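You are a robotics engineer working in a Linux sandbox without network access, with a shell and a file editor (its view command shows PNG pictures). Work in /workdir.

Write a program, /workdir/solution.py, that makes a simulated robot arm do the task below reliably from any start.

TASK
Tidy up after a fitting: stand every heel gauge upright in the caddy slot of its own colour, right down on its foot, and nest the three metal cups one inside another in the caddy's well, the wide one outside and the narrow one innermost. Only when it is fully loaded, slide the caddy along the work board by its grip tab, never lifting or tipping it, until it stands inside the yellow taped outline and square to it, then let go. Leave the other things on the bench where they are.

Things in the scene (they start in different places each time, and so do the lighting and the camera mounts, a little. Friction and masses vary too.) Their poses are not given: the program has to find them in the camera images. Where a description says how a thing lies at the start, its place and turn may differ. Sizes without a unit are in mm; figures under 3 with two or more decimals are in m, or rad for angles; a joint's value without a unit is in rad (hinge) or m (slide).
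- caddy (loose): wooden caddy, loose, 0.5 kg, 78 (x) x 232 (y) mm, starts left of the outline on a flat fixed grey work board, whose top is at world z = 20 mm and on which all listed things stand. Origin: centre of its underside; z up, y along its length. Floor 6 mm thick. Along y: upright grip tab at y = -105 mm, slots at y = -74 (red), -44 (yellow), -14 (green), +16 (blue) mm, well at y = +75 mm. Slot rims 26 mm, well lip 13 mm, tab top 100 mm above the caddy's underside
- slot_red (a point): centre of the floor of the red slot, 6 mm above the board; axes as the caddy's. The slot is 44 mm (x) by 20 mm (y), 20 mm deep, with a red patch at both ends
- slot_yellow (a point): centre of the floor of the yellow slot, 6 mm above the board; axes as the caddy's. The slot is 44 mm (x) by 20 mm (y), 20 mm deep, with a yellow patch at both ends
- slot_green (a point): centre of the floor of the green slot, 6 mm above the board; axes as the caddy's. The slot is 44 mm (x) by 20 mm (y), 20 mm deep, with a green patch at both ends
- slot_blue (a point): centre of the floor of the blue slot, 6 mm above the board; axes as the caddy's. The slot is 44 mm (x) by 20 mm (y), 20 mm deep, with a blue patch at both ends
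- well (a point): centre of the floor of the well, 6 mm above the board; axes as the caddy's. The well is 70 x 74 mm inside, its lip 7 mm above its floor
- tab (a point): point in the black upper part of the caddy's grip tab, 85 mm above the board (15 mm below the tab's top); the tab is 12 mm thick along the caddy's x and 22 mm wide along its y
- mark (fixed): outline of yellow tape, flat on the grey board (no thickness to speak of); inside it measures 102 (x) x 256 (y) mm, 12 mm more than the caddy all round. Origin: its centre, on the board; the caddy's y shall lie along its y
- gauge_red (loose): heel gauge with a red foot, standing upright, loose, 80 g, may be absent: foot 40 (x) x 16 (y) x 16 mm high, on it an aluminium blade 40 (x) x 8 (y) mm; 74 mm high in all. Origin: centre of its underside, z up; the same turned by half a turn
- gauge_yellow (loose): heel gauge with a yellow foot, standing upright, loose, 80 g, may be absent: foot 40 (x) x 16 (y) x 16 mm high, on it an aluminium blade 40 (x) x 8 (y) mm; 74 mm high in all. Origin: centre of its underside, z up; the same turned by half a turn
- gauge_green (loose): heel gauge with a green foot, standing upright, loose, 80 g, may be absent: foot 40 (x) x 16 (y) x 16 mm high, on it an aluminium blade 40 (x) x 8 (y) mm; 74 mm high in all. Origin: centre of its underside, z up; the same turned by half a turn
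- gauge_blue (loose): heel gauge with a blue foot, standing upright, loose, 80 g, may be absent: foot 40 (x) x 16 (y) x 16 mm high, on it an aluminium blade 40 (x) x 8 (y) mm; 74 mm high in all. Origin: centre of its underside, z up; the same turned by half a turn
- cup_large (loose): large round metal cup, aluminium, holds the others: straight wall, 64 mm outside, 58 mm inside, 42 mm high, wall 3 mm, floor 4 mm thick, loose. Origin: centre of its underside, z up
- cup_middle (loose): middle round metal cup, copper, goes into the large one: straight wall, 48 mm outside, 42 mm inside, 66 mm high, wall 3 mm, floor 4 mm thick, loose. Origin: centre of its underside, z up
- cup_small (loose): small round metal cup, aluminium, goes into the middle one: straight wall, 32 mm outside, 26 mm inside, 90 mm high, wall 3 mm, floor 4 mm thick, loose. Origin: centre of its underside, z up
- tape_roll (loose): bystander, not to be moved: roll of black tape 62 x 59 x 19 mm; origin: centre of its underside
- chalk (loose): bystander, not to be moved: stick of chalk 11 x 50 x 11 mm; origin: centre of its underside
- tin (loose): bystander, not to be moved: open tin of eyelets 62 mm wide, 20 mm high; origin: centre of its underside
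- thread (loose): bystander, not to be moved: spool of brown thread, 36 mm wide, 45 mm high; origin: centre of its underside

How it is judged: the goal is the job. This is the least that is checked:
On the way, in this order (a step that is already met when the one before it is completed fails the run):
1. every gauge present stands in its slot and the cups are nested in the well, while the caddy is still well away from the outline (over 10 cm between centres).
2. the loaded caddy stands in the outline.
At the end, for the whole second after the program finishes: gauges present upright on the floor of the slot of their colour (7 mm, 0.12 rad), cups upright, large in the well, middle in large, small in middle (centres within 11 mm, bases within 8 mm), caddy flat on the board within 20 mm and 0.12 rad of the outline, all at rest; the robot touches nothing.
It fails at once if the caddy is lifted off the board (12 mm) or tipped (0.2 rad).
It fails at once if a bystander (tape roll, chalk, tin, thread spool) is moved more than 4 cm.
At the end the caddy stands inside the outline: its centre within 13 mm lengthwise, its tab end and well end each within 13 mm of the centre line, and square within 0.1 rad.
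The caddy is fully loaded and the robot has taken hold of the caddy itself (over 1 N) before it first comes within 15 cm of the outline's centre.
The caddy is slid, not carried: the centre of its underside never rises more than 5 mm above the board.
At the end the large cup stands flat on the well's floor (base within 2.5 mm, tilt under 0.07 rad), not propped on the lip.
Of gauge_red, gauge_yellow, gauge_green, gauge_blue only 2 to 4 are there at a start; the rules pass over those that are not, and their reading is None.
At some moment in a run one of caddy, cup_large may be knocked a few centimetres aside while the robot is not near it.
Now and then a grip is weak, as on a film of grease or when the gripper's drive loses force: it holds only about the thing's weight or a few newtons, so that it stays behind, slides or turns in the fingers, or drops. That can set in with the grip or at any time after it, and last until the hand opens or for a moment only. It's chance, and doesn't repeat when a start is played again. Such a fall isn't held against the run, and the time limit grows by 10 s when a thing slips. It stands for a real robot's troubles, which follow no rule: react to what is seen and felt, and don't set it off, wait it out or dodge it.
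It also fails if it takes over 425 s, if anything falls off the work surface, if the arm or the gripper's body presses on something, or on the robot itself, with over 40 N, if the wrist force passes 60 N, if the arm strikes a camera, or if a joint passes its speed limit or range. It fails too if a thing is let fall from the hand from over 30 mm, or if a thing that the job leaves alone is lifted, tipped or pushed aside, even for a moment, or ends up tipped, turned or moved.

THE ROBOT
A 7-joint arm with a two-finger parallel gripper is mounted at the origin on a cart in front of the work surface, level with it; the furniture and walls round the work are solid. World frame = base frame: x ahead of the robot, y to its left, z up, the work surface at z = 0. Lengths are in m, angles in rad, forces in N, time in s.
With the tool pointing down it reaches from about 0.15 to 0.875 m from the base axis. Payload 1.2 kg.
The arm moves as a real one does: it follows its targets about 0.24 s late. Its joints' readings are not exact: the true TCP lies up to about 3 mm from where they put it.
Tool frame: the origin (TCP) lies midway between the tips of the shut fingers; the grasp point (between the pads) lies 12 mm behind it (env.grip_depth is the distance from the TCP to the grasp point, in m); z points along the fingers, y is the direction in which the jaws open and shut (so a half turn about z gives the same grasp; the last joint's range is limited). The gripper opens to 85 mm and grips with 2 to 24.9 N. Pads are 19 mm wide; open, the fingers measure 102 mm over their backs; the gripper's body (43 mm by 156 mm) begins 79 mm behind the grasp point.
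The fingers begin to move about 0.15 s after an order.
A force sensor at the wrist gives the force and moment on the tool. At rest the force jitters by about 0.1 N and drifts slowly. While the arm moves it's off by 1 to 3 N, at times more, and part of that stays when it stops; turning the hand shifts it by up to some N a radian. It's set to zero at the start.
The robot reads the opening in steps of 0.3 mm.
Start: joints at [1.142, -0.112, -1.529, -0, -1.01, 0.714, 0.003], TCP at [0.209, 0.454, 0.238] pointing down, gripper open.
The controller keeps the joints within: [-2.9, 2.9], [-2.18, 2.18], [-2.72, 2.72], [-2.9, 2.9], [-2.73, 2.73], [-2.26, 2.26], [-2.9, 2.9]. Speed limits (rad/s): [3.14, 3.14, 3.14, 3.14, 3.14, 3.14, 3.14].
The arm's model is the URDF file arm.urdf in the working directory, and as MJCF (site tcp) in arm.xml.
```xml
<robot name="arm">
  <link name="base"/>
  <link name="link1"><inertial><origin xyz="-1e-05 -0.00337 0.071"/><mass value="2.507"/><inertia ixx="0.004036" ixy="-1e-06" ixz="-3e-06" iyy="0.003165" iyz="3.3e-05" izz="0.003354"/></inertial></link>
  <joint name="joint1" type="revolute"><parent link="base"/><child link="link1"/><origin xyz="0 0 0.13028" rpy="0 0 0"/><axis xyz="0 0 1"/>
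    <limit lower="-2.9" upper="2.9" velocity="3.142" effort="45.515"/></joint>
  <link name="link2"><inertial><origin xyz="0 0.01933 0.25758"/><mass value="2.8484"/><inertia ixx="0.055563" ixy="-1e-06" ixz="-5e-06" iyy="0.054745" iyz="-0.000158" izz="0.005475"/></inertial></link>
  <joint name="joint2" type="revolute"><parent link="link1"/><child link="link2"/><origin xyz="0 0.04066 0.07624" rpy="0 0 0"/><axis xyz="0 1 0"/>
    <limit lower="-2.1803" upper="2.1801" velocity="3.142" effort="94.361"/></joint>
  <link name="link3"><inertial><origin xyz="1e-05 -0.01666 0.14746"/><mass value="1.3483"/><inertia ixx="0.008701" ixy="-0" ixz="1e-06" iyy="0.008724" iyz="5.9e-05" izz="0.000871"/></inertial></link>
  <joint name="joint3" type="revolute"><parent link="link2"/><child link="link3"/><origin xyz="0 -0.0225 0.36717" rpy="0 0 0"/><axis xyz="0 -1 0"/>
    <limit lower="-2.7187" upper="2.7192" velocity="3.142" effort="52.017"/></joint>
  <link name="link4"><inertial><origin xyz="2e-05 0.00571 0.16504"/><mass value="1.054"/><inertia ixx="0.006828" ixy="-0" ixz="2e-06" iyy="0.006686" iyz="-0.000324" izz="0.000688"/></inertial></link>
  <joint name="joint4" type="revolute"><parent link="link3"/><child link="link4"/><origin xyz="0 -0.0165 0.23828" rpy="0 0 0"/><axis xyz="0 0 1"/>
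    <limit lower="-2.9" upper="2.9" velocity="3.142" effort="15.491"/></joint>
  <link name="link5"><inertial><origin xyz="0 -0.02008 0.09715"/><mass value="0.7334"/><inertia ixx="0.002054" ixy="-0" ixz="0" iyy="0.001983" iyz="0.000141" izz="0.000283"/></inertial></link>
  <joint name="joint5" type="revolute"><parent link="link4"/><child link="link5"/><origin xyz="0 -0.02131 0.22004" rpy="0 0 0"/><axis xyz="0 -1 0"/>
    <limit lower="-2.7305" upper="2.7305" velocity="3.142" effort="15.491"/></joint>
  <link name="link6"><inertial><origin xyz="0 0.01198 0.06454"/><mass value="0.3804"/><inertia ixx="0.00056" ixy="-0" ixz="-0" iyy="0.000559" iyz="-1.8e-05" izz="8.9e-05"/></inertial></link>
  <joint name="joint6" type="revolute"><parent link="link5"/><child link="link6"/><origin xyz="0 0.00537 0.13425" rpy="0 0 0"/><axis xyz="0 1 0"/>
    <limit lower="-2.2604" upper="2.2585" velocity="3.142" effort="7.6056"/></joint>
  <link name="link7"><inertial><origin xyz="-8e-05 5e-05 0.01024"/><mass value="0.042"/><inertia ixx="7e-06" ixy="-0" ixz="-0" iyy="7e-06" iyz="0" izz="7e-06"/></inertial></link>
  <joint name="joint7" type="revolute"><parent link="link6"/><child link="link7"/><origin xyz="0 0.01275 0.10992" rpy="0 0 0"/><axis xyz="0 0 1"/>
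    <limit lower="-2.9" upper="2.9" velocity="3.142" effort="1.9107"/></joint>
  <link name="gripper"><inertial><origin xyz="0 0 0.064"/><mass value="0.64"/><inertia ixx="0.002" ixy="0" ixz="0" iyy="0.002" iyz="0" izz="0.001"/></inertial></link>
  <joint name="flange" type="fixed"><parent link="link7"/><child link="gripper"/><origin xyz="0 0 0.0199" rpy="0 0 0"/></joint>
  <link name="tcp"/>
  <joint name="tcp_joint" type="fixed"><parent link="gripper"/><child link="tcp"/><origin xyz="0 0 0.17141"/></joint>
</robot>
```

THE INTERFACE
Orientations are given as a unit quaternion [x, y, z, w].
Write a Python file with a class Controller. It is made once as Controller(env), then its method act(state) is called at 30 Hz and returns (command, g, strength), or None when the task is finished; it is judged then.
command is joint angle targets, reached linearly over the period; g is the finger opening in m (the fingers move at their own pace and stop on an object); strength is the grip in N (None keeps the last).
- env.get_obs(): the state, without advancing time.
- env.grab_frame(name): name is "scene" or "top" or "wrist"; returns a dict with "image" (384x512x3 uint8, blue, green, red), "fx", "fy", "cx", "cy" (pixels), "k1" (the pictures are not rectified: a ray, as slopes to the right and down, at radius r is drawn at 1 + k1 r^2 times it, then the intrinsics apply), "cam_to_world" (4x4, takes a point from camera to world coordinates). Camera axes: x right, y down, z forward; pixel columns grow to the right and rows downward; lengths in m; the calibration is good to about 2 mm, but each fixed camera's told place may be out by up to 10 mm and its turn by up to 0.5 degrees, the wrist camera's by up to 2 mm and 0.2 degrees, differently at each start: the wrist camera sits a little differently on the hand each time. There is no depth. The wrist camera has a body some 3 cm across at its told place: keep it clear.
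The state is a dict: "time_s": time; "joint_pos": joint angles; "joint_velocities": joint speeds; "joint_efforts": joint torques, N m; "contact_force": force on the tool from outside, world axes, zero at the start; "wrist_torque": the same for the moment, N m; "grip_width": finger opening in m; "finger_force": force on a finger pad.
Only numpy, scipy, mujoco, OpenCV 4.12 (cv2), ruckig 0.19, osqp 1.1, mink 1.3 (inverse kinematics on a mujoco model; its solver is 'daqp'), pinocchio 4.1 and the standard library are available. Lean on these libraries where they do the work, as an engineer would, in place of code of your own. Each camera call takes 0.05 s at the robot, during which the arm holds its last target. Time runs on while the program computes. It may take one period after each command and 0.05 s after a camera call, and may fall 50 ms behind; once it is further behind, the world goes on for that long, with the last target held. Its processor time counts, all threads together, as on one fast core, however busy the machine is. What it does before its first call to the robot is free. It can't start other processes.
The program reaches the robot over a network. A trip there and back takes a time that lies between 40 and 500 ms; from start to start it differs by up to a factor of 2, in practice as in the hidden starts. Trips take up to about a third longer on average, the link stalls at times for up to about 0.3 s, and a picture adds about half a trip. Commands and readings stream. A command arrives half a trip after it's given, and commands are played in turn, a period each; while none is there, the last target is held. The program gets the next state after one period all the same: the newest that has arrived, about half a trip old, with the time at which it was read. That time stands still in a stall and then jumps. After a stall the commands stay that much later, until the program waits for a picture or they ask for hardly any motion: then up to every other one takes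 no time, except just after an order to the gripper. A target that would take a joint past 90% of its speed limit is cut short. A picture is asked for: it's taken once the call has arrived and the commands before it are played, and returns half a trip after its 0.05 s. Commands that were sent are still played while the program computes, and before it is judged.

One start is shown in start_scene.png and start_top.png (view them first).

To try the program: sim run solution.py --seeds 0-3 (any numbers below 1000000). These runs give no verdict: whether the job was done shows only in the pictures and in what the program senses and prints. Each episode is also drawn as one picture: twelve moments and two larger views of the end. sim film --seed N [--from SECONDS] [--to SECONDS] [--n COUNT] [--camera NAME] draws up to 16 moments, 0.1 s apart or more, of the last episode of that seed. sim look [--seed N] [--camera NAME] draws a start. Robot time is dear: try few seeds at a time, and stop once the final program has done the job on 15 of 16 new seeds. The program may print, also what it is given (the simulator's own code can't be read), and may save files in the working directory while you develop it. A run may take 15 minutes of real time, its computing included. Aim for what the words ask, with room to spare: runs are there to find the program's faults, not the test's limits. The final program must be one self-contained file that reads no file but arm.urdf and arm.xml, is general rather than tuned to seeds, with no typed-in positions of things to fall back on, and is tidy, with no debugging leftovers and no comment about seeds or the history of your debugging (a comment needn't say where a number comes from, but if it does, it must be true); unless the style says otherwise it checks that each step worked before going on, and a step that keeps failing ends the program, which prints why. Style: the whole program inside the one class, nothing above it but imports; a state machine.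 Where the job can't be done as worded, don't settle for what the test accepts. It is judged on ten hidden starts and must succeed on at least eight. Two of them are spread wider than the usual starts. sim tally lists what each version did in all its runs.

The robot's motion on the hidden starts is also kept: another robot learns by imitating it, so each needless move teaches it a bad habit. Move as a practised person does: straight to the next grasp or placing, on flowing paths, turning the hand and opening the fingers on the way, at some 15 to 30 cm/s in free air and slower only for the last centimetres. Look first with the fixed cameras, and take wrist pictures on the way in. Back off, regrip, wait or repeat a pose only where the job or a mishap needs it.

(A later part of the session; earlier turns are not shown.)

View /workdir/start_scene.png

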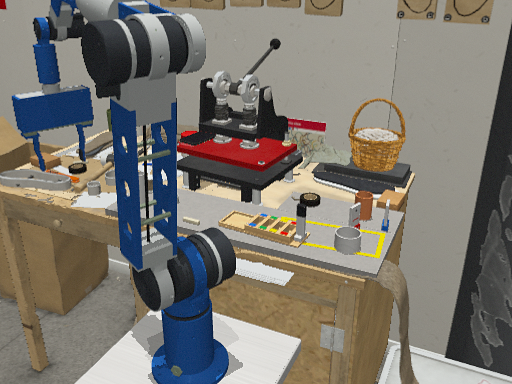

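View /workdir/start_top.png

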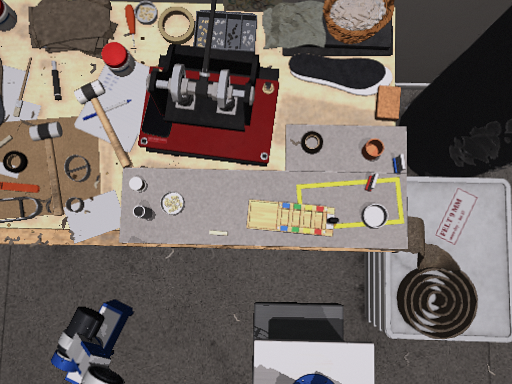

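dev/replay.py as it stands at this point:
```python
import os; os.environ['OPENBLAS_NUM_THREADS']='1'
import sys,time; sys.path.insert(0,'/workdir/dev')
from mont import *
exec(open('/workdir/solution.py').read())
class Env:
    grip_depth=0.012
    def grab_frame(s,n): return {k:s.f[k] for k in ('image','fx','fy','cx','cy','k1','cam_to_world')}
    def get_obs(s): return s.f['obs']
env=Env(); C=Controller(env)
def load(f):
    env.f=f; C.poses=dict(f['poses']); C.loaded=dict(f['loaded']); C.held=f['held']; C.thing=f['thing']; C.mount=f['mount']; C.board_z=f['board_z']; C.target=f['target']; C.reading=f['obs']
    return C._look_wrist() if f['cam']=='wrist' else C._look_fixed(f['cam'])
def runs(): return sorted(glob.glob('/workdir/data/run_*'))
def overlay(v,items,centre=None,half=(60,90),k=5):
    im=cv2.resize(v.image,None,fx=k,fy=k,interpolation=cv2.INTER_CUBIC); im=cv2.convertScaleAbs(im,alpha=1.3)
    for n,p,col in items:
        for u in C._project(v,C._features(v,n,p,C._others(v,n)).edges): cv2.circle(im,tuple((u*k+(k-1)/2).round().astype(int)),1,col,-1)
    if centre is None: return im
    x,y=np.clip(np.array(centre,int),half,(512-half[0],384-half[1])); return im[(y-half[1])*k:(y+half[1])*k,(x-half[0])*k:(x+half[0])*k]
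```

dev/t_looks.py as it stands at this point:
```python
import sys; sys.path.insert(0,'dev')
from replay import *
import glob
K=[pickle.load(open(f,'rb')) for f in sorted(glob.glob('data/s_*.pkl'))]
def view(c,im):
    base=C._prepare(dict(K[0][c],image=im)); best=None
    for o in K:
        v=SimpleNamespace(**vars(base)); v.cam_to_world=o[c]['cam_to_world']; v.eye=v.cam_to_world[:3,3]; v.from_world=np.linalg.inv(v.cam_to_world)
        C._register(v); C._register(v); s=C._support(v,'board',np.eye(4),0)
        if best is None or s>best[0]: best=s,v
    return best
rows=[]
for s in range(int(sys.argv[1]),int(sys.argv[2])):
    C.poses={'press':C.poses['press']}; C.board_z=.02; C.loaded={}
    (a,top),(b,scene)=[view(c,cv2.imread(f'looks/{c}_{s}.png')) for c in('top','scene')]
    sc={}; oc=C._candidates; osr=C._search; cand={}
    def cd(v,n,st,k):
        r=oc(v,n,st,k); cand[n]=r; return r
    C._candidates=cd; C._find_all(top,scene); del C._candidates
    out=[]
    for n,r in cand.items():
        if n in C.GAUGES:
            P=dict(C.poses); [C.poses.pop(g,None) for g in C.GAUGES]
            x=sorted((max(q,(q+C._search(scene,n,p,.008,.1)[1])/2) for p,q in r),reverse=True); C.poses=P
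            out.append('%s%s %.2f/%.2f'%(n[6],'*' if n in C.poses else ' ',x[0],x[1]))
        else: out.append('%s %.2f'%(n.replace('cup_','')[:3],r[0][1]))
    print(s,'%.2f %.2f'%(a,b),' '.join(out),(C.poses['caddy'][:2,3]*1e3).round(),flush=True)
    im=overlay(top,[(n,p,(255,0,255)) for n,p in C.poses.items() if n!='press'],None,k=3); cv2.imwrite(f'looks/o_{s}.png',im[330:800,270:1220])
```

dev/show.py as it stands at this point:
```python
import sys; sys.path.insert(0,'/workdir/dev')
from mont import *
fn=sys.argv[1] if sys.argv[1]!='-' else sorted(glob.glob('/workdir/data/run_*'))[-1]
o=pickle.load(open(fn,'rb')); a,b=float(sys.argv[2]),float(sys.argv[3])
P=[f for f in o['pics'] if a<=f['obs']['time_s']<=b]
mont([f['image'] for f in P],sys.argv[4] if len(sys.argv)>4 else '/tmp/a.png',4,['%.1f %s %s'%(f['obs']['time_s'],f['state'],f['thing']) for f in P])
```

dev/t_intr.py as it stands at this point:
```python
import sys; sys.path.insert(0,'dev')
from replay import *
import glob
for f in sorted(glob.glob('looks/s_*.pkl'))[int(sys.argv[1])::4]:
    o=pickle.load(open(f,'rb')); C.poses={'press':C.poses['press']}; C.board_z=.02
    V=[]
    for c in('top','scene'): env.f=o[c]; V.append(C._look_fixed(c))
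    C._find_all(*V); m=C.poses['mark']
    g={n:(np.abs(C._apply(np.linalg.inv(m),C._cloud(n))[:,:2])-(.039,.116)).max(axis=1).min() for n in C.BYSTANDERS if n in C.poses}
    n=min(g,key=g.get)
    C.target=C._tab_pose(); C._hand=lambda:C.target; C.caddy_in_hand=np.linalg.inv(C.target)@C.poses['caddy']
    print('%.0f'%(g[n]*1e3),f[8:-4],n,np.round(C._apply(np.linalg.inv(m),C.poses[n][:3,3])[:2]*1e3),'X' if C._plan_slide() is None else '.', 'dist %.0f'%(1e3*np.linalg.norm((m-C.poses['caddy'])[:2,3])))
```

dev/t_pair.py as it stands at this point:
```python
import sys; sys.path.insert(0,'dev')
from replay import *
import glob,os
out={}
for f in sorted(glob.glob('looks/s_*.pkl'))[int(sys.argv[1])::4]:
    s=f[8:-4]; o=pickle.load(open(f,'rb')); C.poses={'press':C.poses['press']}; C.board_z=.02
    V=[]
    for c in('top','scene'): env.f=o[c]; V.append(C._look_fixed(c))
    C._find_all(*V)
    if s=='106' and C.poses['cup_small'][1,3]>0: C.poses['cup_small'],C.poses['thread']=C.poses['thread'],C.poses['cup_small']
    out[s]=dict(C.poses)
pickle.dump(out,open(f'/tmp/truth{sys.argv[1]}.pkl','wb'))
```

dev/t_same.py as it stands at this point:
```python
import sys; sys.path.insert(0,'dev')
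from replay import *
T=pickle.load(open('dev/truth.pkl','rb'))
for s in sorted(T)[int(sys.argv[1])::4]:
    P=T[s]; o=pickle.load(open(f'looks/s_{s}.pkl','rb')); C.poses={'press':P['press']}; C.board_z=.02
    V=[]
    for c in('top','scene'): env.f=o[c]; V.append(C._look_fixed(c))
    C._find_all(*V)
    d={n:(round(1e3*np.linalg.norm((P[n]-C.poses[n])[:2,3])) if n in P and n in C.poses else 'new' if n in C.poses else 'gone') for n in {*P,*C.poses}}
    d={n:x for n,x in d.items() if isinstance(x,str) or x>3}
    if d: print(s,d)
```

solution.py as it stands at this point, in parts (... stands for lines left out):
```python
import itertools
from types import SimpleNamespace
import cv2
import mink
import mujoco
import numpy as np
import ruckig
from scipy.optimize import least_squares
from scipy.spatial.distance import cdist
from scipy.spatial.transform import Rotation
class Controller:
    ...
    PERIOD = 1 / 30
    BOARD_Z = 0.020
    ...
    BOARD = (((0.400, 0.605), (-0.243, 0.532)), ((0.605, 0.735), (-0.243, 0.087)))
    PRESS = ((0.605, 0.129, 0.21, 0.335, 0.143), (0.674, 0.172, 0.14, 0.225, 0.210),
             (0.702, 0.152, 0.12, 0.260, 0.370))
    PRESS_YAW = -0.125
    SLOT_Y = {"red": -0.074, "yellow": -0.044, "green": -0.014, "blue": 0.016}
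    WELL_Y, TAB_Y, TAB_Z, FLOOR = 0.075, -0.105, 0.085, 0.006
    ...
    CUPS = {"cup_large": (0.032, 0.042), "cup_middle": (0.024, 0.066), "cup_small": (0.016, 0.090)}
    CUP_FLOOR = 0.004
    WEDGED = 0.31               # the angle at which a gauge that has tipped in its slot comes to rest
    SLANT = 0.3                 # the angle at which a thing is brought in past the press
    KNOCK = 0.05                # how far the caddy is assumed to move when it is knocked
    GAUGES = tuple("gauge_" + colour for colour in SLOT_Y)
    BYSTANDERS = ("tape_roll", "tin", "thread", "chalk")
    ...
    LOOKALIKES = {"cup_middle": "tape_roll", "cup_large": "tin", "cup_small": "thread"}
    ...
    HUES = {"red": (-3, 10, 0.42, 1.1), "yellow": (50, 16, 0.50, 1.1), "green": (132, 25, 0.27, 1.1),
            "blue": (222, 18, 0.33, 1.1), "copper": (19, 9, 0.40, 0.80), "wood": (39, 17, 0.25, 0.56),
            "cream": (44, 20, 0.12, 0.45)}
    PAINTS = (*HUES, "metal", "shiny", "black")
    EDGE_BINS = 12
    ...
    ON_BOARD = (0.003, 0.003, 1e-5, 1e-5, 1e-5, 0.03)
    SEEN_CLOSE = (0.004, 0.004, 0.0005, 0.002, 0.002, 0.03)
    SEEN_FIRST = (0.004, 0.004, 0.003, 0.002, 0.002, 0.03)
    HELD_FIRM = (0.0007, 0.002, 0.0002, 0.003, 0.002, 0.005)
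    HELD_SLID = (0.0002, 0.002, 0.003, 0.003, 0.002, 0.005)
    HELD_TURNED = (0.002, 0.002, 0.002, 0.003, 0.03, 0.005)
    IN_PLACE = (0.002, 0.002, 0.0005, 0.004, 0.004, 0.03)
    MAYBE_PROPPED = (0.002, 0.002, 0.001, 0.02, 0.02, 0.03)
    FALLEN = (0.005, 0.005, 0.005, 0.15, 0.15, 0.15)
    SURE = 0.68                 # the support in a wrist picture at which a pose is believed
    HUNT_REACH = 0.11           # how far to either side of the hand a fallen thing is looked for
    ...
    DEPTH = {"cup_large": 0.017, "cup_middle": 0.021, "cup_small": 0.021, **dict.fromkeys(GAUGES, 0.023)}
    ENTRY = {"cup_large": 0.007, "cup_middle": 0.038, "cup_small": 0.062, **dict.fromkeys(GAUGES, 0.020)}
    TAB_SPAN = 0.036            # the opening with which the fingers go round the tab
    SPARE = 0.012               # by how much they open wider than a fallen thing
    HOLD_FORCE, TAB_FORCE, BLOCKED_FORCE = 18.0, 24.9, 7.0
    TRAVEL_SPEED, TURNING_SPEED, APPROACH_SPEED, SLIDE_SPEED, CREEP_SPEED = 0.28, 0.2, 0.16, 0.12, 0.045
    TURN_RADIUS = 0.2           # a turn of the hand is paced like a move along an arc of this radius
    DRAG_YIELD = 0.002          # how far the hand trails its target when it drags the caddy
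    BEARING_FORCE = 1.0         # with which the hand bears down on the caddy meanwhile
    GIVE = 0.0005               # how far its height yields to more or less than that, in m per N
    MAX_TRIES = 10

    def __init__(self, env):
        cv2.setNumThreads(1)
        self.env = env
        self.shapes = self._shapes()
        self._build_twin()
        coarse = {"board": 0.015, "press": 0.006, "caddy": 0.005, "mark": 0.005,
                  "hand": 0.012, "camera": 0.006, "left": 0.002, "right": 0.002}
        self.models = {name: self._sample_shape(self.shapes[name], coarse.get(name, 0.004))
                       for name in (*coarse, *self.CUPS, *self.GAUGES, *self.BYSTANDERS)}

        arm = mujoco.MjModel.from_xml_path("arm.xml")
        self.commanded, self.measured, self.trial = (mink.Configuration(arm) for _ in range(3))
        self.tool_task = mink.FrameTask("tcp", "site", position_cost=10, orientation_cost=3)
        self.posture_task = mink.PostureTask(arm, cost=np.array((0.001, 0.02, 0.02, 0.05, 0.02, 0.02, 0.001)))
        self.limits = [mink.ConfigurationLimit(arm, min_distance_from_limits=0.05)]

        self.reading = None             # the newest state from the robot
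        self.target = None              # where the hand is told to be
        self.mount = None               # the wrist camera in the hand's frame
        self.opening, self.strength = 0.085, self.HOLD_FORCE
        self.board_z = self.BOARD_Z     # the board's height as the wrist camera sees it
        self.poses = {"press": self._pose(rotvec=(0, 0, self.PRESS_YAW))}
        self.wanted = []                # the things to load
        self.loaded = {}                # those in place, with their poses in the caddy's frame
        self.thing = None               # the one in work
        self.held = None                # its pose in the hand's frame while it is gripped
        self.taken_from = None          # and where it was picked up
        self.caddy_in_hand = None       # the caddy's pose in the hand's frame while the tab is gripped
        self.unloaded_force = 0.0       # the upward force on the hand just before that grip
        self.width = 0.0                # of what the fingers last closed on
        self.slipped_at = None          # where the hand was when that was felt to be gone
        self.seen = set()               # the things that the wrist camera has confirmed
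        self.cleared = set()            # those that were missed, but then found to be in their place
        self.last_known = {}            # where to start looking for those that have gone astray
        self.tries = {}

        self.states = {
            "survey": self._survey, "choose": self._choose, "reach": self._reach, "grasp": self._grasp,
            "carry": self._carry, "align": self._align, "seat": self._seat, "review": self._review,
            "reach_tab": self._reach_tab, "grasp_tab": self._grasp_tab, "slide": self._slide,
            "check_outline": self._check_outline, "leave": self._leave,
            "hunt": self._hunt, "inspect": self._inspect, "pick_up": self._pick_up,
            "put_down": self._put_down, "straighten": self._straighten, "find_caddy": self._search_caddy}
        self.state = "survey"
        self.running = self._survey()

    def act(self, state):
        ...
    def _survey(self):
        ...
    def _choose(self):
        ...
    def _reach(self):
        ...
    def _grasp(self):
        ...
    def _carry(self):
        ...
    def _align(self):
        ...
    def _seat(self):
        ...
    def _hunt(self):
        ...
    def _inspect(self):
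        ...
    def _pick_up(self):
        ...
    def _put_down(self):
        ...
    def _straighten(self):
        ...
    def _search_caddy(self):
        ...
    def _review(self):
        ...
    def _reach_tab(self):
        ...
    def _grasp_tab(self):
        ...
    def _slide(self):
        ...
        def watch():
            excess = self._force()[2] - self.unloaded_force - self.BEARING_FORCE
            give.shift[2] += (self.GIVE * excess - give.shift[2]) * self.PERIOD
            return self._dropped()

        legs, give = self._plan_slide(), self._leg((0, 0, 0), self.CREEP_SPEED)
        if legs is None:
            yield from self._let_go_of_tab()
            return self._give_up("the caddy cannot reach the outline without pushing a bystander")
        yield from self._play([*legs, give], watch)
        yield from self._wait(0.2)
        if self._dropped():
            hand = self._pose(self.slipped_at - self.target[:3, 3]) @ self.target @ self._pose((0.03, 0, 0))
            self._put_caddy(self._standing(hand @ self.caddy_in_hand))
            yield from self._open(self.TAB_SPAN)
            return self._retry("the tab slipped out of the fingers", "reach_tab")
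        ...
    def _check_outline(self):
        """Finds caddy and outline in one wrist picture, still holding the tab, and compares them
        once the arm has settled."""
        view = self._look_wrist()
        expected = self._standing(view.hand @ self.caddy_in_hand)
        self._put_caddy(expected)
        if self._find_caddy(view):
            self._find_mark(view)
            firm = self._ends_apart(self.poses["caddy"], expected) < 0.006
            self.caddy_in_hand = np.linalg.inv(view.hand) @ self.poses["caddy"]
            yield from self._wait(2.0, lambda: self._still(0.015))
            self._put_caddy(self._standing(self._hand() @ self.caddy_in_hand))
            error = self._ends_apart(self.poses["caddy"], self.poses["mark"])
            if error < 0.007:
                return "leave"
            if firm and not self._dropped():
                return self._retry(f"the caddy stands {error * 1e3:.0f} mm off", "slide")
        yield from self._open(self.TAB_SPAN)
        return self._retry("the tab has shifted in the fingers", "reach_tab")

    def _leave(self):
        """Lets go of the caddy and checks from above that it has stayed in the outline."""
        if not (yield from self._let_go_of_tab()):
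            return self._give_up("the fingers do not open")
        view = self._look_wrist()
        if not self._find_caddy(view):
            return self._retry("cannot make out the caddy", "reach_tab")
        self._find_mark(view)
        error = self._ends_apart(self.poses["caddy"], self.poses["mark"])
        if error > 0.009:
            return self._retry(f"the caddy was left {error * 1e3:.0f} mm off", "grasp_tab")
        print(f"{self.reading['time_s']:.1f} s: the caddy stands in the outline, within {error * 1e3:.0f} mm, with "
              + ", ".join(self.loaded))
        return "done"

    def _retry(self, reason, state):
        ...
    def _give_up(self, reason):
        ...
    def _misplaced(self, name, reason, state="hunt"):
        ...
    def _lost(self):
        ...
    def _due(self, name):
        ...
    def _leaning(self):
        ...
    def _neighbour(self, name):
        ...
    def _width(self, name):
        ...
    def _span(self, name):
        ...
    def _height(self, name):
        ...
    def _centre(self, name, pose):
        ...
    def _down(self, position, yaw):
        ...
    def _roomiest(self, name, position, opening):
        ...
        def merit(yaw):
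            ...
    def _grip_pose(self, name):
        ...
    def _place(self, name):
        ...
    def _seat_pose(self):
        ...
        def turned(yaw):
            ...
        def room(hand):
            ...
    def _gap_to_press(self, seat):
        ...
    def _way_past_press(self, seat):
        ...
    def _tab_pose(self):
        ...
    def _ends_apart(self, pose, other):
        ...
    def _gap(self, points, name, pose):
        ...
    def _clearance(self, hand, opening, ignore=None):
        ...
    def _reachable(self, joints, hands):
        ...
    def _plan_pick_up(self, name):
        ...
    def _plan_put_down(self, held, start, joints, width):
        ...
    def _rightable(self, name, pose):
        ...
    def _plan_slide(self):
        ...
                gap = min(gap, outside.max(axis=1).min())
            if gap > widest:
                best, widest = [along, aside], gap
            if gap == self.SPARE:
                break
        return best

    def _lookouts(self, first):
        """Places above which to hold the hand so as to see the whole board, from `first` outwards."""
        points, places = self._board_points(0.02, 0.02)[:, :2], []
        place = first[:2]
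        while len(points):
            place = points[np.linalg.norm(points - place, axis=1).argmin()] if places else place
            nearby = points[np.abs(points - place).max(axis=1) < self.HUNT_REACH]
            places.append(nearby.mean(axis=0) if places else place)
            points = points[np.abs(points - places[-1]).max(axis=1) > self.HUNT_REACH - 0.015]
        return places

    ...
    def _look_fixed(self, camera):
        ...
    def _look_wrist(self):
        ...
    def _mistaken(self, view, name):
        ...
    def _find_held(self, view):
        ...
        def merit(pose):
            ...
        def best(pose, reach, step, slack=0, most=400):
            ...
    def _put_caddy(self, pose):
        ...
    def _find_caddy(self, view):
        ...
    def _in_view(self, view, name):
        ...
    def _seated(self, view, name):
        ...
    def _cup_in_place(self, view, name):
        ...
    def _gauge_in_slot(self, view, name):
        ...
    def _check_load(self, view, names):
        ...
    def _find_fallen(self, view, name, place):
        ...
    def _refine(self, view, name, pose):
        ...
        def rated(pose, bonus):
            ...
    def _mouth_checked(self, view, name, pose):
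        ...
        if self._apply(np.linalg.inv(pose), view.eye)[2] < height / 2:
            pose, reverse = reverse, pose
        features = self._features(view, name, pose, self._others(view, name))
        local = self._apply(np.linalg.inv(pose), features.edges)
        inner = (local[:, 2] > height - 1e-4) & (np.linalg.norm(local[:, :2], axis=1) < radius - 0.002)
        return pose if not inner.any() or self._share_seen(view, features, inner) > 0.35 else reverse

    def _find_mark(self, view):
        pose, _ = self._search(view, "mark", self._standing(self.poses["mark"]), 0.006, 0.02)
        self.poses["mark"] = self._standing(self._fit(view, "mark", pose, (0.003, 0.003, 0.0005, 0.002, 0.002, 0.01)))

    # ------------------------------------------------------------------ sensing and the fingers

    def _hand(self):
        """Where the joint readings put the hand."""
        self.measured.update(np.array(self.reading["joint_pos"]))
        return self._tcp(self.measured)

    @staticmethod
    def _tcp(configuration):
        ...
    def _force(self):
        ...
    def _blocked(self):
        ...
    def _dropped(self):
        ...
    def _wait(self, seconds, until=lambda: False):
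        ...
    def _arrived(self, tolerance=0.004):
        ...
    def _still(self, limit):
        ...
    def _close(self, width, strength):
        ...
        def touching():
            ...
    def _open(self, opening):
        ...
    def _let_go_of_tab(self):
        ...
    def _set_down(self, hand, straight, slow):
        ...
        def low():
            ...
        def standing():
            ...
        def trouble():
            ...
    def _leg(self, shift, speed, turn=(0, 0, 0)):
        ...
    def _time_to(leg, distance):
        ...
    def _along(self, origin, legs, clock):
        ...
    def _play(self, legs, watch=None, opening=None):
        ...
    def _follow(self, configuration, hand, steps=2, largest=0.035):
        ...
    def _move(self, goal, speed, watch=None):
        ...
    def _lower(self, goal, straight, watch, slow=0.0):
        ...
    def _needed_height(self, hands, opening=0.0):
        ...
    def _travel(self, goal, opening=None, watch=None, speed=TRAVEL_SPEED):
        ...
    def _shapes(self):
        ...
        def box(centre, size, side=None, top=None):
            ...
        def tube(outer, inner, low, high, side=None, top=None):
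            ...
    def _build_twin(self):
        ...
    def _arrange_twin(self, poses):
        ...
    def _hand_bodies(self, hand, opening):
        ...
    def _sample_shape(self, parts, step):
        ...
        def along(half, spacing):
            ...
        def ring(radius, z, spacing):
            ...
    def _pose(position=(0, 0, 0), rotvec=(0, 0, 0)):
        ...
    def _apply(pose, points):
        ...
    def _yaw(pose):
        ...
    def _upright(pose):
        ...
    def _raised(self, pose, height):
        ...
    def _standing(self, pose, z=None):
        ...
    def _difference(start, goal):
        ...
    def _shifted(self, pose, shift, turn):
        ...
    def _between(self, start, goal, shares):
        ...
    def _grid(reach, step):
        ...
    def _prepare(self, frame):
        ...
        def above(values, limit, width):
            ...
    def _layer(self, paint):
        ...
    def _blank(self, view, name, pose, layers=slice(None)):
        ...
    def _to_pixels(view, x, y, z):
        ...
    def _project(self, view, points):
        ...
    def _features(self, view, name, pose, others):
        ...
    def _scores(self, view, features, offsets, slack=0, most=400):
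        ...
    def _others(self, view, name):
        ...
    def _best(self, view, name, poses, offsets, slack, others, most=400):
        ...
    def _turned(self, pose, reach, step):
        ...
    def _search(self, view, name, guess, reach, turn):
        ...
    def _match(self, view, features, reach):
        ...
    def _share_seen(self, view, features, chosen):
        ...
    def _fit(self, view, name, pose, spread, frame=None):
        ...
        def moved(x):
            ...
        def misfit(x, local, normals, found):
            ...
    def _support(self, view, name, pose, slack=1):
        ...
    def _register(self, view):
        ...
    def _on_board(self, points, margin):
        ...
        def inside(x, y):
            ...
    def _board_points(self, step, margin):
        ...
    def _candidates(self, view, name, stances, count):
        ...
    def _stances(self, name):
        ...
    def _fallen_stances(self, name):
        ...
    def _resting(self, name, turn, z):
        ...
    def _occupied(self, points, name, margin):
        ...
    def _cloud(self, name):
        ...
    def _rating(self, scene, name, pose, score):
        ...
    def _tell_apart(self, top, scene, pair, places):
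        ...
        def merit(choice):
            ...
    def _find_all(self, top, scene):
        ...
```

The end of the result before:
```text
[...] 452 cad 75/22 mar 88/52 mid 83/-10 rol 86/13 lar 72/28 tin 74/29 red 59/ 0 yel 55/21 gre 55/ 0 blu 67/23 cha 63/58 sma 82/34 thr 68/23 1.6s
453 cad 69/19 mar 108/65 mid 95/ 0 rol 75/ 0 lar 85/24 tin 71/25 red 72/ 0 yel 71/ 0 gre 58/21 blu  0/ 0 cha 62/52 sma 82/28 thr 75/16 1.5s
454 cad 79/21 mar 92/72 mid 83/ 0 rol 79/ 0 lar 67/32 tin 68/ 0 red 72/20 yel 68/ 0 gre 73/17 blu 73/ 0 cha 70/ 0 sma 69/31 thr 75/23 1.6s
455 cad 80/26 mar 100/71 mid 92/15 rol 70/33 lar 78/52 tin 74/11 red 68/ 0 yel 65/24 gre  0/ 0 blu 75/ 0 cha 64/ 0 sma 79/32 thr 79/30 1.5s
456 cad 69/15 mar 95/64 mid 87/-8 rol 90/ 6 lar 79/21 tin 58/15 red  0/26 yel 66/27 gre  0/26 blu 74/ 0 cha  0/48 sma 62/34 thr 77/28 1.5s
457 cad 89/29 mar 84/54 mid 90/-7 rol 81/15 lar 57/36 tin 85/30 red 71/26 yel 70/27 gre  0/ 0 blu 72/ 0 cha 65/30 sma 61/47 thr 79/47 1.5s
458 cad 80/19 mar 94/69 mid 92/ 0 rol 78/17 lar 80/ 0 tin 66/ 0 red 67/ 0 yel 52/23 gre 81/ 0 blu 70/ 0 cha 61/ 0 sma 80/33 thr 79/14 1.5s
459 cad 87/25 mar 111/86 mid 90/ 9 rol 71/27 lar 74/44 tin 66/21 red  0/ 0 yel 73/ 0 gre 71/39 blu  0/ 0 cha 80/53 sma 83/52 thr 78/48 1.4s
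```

```bash
cd /workdir && python - <<'E'
import cv2,numpy as np
S=['449','445','447','457','452','459','412','419','455','430','439','424']
ims=[cv2.imread(f'looks/o_{s}.png') for s in S]
cv2.imwrite('/tmp/a.png',np.vstack([np.hstack(ims[i:i+3]) for i in range(0,12,3)]))
E
sed -i "s#glob.glob('looks/s_\*.pkl')#glob.glob('looks/s_4??.pkl')#" dev/t_intr.py; (for a in 0 1 2 3; do python dev/t_intr.py $a > /tmp/i$a.txt & done; wait); cat /tmp/i?.txt | sort -n | head -6; grep X /tmp/i?.txt; cat /tmp/i?.txt | awk '{print $NF,$2}' | sort -n | head -6
```

View /tmp/a.png

```text
-17 402 tape_roll [ 47. 113.] X dist 277
-13 408 tape_roll [56. 87.] X dist 239
-10 425 tape_roll [ 59. 107.] X dist 283
-2 447 tape_roll [67. 53.] X dist 282
8 407 tape_roll [77. 75.] X dist 274
39 413 tape_roll [108. 107.] . dist 275
/tmp/i0.txt:-13 408 tape_roll [56. 87.] X dist 239
/tmp/i1.txt:-10 425 tape_roll [ 59. 107.] X dist 283
/tmp/i2.txt:-17 402 tape_roll [ 47. 113.] X dist 277
/tmp/i3.txt:8 407 tape_roll [77. 75.] X dist 274
/tmp/i3.txt:-2 447 tape_roll [67. 53.] X dist 282
112 451
131 436
147 455
165 457
173 450
174 428
```

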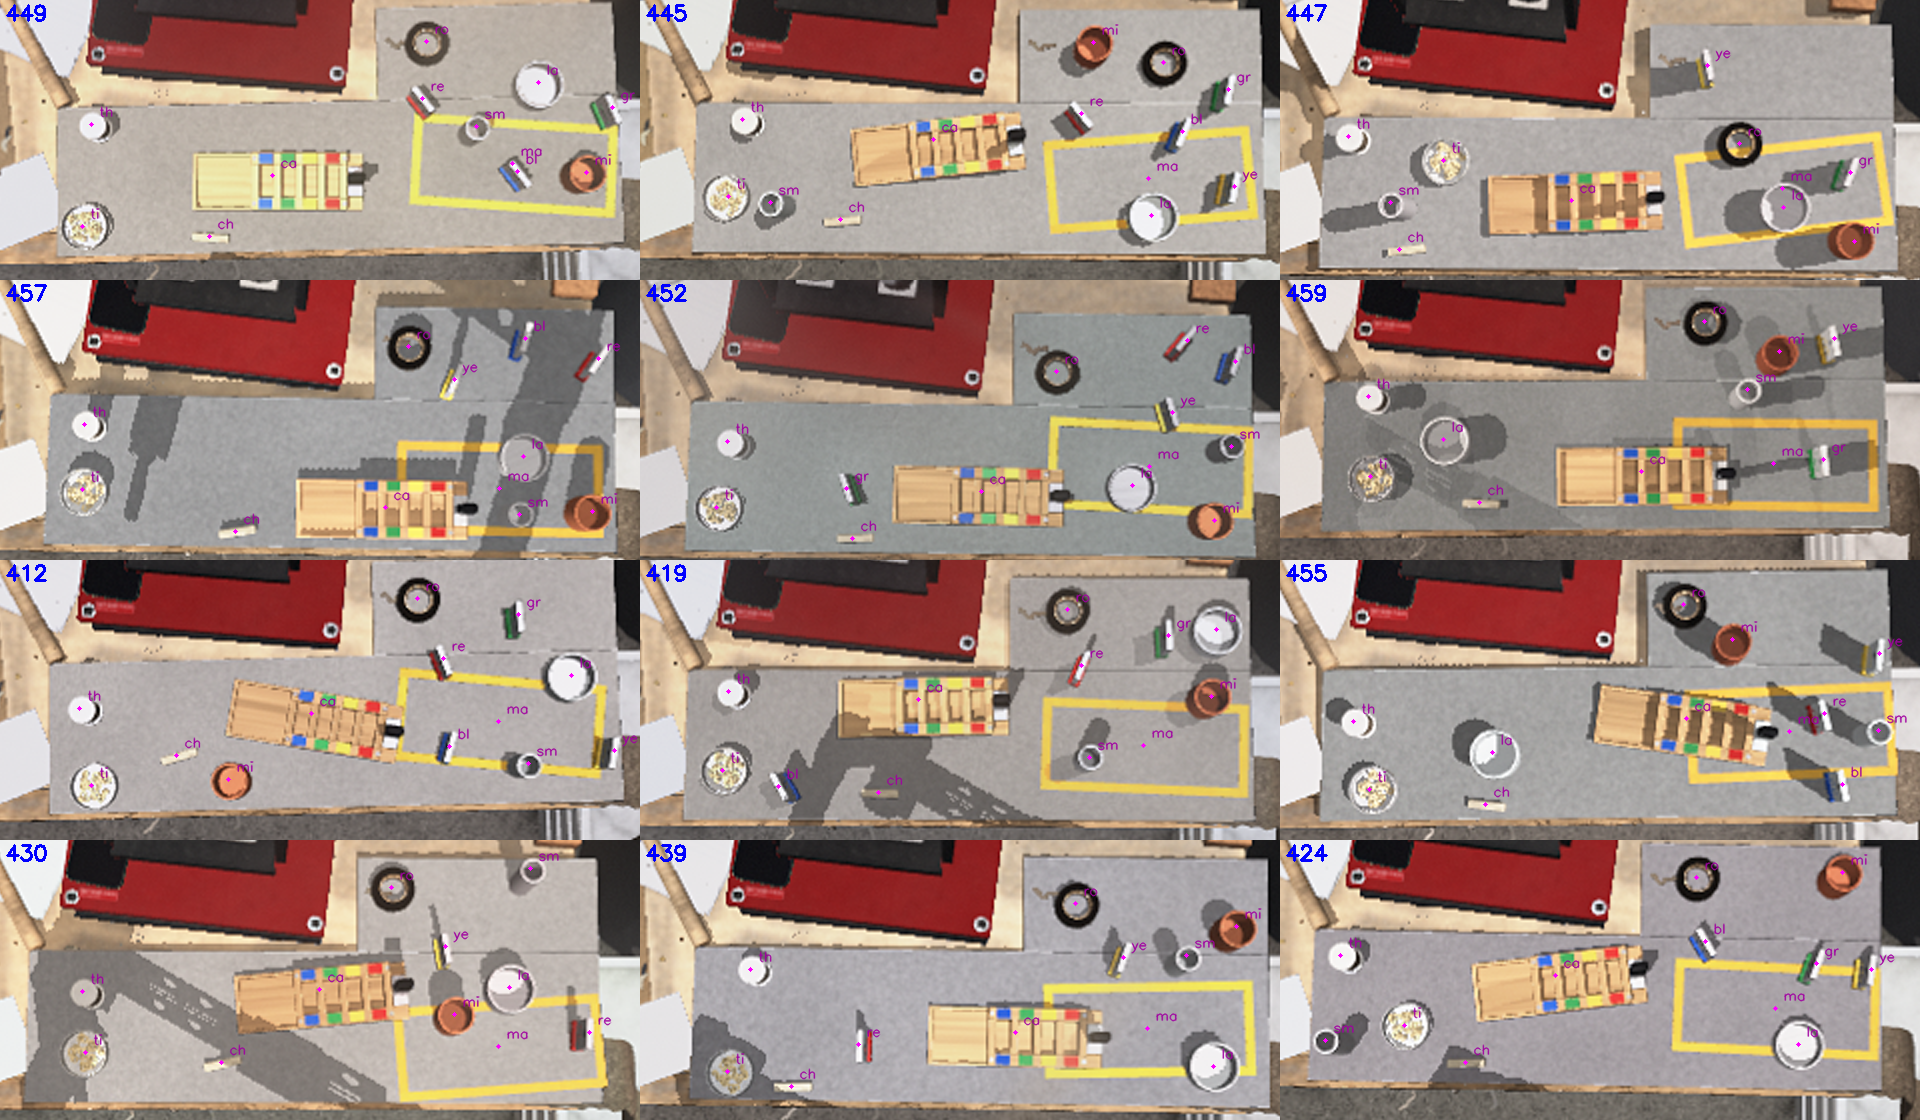

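```bash
cd /workdir && python - <<'E'
import cv2,numpy as np
S=['407','447','425','408','402','451']
ims=[cv2.imread(f'looks/o_{s}.png') for s in S]
cv2.imwrite('/tmp/a.png',np.vstack([np.hstack(ims[i:i+2]) for i in range(0,6,2)]))
E
sed -n '/def _plan_slide/,/return best/p' solution.py
cat > dev/mk_truth.py <<'E'
import sys; sys.path.insert(0,'dev')
from replay import *
import glob
out={}
for f in sorted(glob.glob('looks/s_*.pkl'))[int(sys.argv[1])::4]:
    s=f[8:-4]; o=pickle.load(open(f,'rb')); C.poses={'press':C.poses['press']}; C.board_z=.02
    V=[]
    for c in('top','scene'): env.f=o[c]; V.append(C._look_fixed(c))
    C._find_all(*V); out[s]=dict(C.poses)
pickle.dump(out,open(f'/tmp/truth{sys.argv[1]}.pkl','wb'))
E
(for a in 0 1 2 3; do python dev/mk_truth.py $a & done; wait)
python - <<'E'
import pickle,numpy as np
T={}
for a in range(4): T.update(pickle.load(open(f'/tmp/truth{a}.pkl','rb')))
pickle.dump(T,open('dev/truth.pkl','wb'))
for n in('mark','caddy','tape_roll'):
    X=np.array([(*P[n][:2,3],np.arctan2(P[n][1,0],P[n][0,0])) for P in T.values()]); print(n,X.min(0).round(3),X.max(0).round(3))
E
```

View /tmp/a.png

```text
    def _plan_slide(self):
        """Legs that take the caddy to the outline: straight if that clears the bystanders, else
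        with the sideways part done sooner or later; None if there is no clear way. The arm yields
        under the drag, so it aims a little beyond."""
        goal = self._standing(self.poses["mark"], self.poses["caddy"][2, 3]) @ np.linalg.inv(self.caddy_in_hand)
        hand = self._hand()
        shift, turn = self._difference(hand, goal)
        shift[2] = 0
        shift *= 1 + self.DRAG_YIELD / max(np.linalg.norm(shift), 0.03)
        others = [self._cloud(name) for name in self.BYSTANDERS if name in self.poses]
        length = max(abs(shift[0]), self.TURN_RADIUS * np.linalg.norm(turn))
        best, widest = None, 0.0
        for delay, share in ((0, 1.0), (0, 0.6), (0, 0.35), (0.4, 0.6), (-0.4, 0.5)):
            along = self._leg((0, shift[1], 0), self.SLIDE_SPEED)
            speed = np.clip(length / max(share * (along.duration - 0.2), 0.3), 0.005, self.SLIDE_SPEED)
            aside = self._leg((shift[0], 0, 0), speed, turn)
            aside.start, along.start = np.maximum((delay, -delay), 0) * along.duration
            end, gap = max(leg.start + leg.duration for leg in (along, aside)), self.SPARE
            for clock, cloud in itertools.product(np.linspace(0.1, 1, 28) * end, others):
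                caddy = self._along(hand, [along, aside], clock) @ self.caddy_in_hand
                outside = np.abs(self._apply(np.linalg.inv(caddy), cloud)[:, :2]) - self.shapes["caddy"][0].half[:2]
                gap = min(gap, outside.max(axis=1).min())
            if gap > widest:
                best, widest = [along, aside], gap
            if gap == self.SPARE:
                break
        return best
mark [ 0.469 -0.108 -0.12 ] [ 0.529 -0.078  0.119]
caddy [ 0.453  0.015 -0.383] [0.569 0.258 0.359]
tape_roll [ 0.544 -0.107 -0.   ] [0.694 0.075 0.   ]
```

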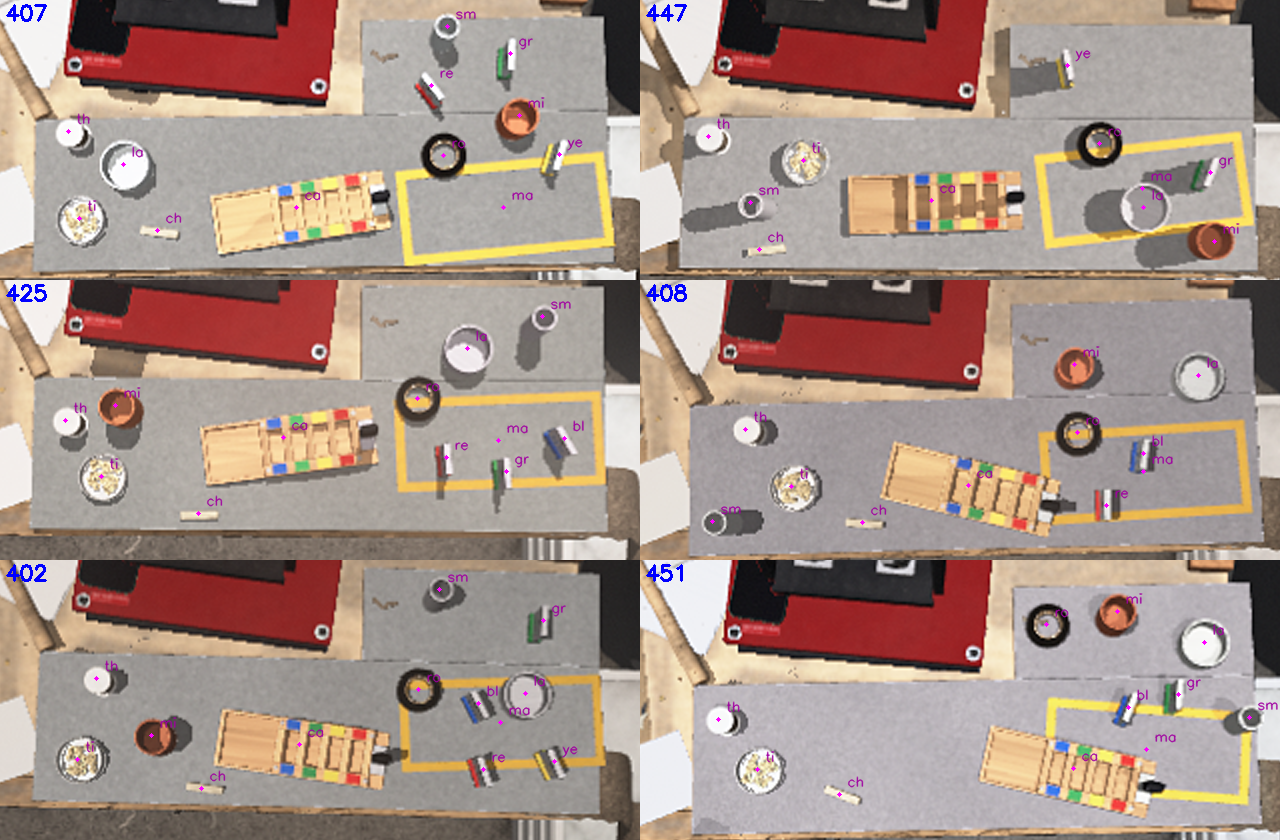

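```bash
cd /workdir && cp solution.py dev/v7.py && python - <<'E'
exec(open('dev/ed.py').read())
between('''    def _plan_slide(self):''','''    def _lookouts(self''','''    def _room(self, caddy):
        """How far from the bystanders the caddy would stand in a pose, up to what is ample."""
        local = [self._apply(np.linalg.inv(caddy), self._cloud(name)) for name in self.BYSTANDERS if name in self.poses]
        gaps = [(np.abs(points) - self.shapes["caddy"][0].half)[:, :2].max(axis=1).min() for points in local]
        return min(gaps + [self.AMPLE])

    def _berth(self):
        """Where the caddy shall stand: amid the outline, or a little aside if a bystander lies close."""
        middle = self._standing(self.poses["mark"], self.poses["caddy"][2, 3])
        return max((middle @ self._pose((x, 0, 0)) for x in (0, -0.003, 0.003, -0.006, 0.006)), key=self._room)

    def _plan_slide(self):
        """Legs that take the caddy to its berth: straight if that clears the bystanders, else with
        the sideways part done sooner or later, or on a swerve away from the press; None if there
        is no clear way. The arm yields under the drag, so it aims a little beyond."""
        hand, berth = self._hand(), self._berth()
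        shift, turn = self._difference(hand, berth @ np.linalg.inv(self.caddy_in_hand))
        shift[2] = 0
        shift *= 1 + self.DRAG_YIELD / max(np.linalg.norm(shift), 0.03)
        swerves = [x for x in (0.02, 0.04) if abs(shift[1]) > 0.05 and self._on_board(berth[:3, 3] - (x, 0, 0), 0.025)]
        timings = ((0, 1.0), (0, 0.6), (0, 0.35), (0.4, 0.6), (-0.4, 0.5))
        best, least = None, np.inf
        for swerve, (delay, share) in itertools.product([0, *swerves], timings):
            along, back = self._leg((0, shift[1], 0), self.SLIDE_SPEED), self._leg((swerve, 0, 0), self.CREEP_SPEED)
            length = max(abs(shift[0] - swerve), self.TURN_RADIUS * np.linalg.norm(turn))
            speed = np.clip(length / max(share * (along.duration - 0.2), 0.3), 0.005, self.SLIDE_SPEED)
            aside = self._leg((shift[0] - swerve, 0, 0), speed, turn)
            aside.start, along.start = np.maximum((delay, -delay), 0) * along.duration
            back.start = along.start + max(along.duration - 0.3, 0)
            legs = [along, aside, back]
            clocks = np.arange(0, max(leg.start + leg.duration for leg in legs), 0.1) + 0.1
            rooms = np.array([self._room(self._along(hand, legs, clock) @ self.caddy_in_hand) for clock in clocks])
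            pinch = np.sum((self.AMPLE - rooms) ** 2)
            if rooms[len(rooms) // 10:].min() > 0 and pinch < 0.6 * least:
                best, least = legs, pinch
            if least == 0:
                break
        return best

''')
rep('''    DRAG_YIELD = 0.002 ''','''    AMPLE = 0.012               # the room to be kept between the sliding caddy and a bystander
    DRAG_YIELD = 0.002 ''')
rep('''            if error < 0.007:
                return "leave"''','''            if error < 0.009 and self._ends_apart(self.poses["caddy"], self._berth()) < 0.007:
                return "leave"''')
rep('''        if error > 0.009:
            return self._retry(f"the caddy was left''','''        if error > 0.010:
            return self._retry(f"the caddy was left''')
rep('''    def _find_mark(self, view):
        pose, _ =''','''    def _find_mark(self, view):
        """Updates the outline's pose, and those of the bystanders that show along with it."""
        for name in self.BYSTANDERS:
            if name in self.poses and self._in_view(view, name):
                pose, score = self._search(view, name, self._standing(self.poses[name]), 0.006, 0)
                if score > 0.55:
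                    self.poses[name] = pose
        pose, _ =''')
save()
E
awk 'length>120' solution.py
cat > dev/t_slide2.py <<'E'
import sys; sys.path.insert(0,'dev')
from replay import *
import collections
rng=np.random.default_rng(0); N=collections.Counter(); T=pickle.load(open('dev/truth.pkl','rb')); tm=0
for s,P in T.items():
    C.poses=dict(P); C.board_z=.02; c0=C.poses['caddy']; out=[]
    for k in range(6):
        a=rng.uniform(0,6.28); m=rng.uniform(.025,.06)*(k>0); C.poses['caddy']=C._shifted(c0,(m*np.cos(a),m*np.sin(a),0),(0,0,rng.uniform(-.1,.1)*(k>0)))
        if k and C._room(C.poses['caddy'])<.003: continue
        C.target=C._tab_pose(); C._hand=lambda:C.target; C.caddy_in_hand=np.linalg.inv(C.target)@C.poses['caddy']
        t=time.process_time(); L=C._plan_slide(); tm=max(tm,time.process_time()-t)
        r='X' if L is None else ('first' if L[0].start else 'late' if L[1].start else 'soon' if L[1].duration<.8*L[0].duration and np.abs(L[1].shift[0])>.02 else '.')+('~%.0f'%(L[2].shift[0]*1e3) if L[2].shift[0] else '')
        out.append(r); N[r]+=1
    if set(out)-{'.','soon'}: print(s,out,'%.0f'%(1e3*C._room(C._berth())))
print(N,tm)
o=C._search
def sp(v,n,g,*a):
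    r=o(v,n,g,*a)
    if n in C.BYSTANDERS: print('   ',n,'%.2f'%r[1],((r[0]-g)[:2,3]*1e3).round(1))
    return r
C._search=sp
for f in runs()[-12:]:
    for p in pickle.load(open(f,'rb'))['pics']:
        if p['state'] in('reach_tab','check_outline','leave'):
            v=load(p); m=C.poses['mark']; print(f[-8:-4],p['state']); C._find_caddy(v); C._find_mark(v)
E
python dev/t_slide2.py
```

```text
333 ['X', 'X', 'X', 'X', 'X', 'X'] -26
357 ['late', '.', 'late', '.', '.'] 12
413 ['.', 'soon~40', 'soon~40', '.', '.', '.'] 12
417 ['.', '.', '.', 'late', '.', '.'] 12
425 ['X', 'X'] -4
441 ['.', '.', 'first', '.', '.', '.'] 12
445 ['.', 'late', '.', '.', '.', '.'] 12
350 ['late', '.', '.~20', 'soon~20'] 12
370 ['soon~20', 'X', 'first', 'first', 'first', 'soon~40'] 12
402 ['X', 'X', 'X', 'X', 'X'] -13
426 ['.', '.', 'first', '.', '.'] 12
430 ['.', 'late', '.', '.', 'late', 'X'] 12
323 ['late', 'late', '.', '.', '.', 'late'] 12
339 ['first', 'soon', 'soon', 'soon', 'first'] 12
343 ['.', 'late', 'soon~20', '.', '.', '.'] 12
407 ['first~20', 'first~20', 'first~20', 'first~20', 'first~20', 'soon~20'] 12
411 ['.', '.', 'late', '.'] 12
423 ['.', 'late', 'late', 'soon', 'late'] 12
447 ['.~40', 'soon~40', '.~40', 'soon~40'] 4
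344 ['X', 'X', 'X', 'X', 'X', 'X'] -38
372 ['X', 'X', 'X', 'X', 'X', 'X'] -23
376 ['.', '.', '.', 'late'] 12
408 ['X', 'X', 'X', 'X'] -7
412 ['.', '.', '.', '.', '.~40', '.'] 12
416 ['.', '.', '.', 'soon~40', '.'] 12
444 ['.', '.', '.', '.', '.', '.~40'] 12
Counter({'.': 783, 'X': 31, 'late': 16, 'first': 7, 'soon': 7, 'soon~40': 6, 'first~20': 5, 'soon~20': 4, '.~40': 4, '.~20': 1}) 0.069472604
d607 reach_tab
    tape_roll 0.82 [ 4.4 -3.6]
8002 reach_tab
    tape_roll 0.79 [ 2.4 -5.8]
8002 reach_tab
    tape_roll 0.79 [ 2.5 -5.8]
73c2 reach_tab
    tape_roll 0.78 [ 0.  -3.3]
    chalk 0.53 [1.1 1. ]
73c2 reach_tab
    tape_roll 0.79 [ 0.8 -3.3]
    chalk 0.50 [0.1 2. ]
73c2 check_outline
73c2 check_outline
73c2 check_outline
769b reach_tab
    tape_roll 0.89 [ 0.8 -7.9]
769b check_outline
    tape_roll 0.78 [ 0.8 -5.3]
7b97 reach_tab
    tape_roll 0.81 [-1.7 -8.4]
7b97 check_outline
7b97 check_outline
a387 reach_tab
    tape_roll 0.64 [ 1.5 -2.3]
a387 check_outline
    tape_roll 0.63 [3.5 0.8]
a387 check_outline
    tape_roll 0.65 [ 0.9 -1.8]
a387 check_outline
    tape_roll 0.63 [ 1.7 -1.8]
602a reach_tab
    tape_roll 0.80 [ 0.8 -3.3]
    chalk 0.50 [0.1 0.9]
602a check_outline
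e214 reach_tab
    tape_roll 0.63 [ 1.6 -2.3]
    chalk 0.29 [-3.8 -5.6]
e214 check_outline
    tape_roll 0.64 [3.5 0.8]
e214 check_outline
    tape_roll 0.62 [ 1.8 -1.8]
e214 check_outline
    tape_roll 0.60 [ 1.8 -1.8]
50d0 reach_tab
    tape_roll 0.84 [-2.6 -7.6]
50d0 check_outline
50d0 check_outline
50d0 leave
9712 reach_tab
    tape_roll 0.62 [ 0.8 -2.3]
    chalk 0.30 [-3.8  2.8]
9712 check_outline
    tape_roll 0.62 [ 1.8 -0.9]
9712 leave
    tape_roll 0.66 [ 1.1 -2. ]
```

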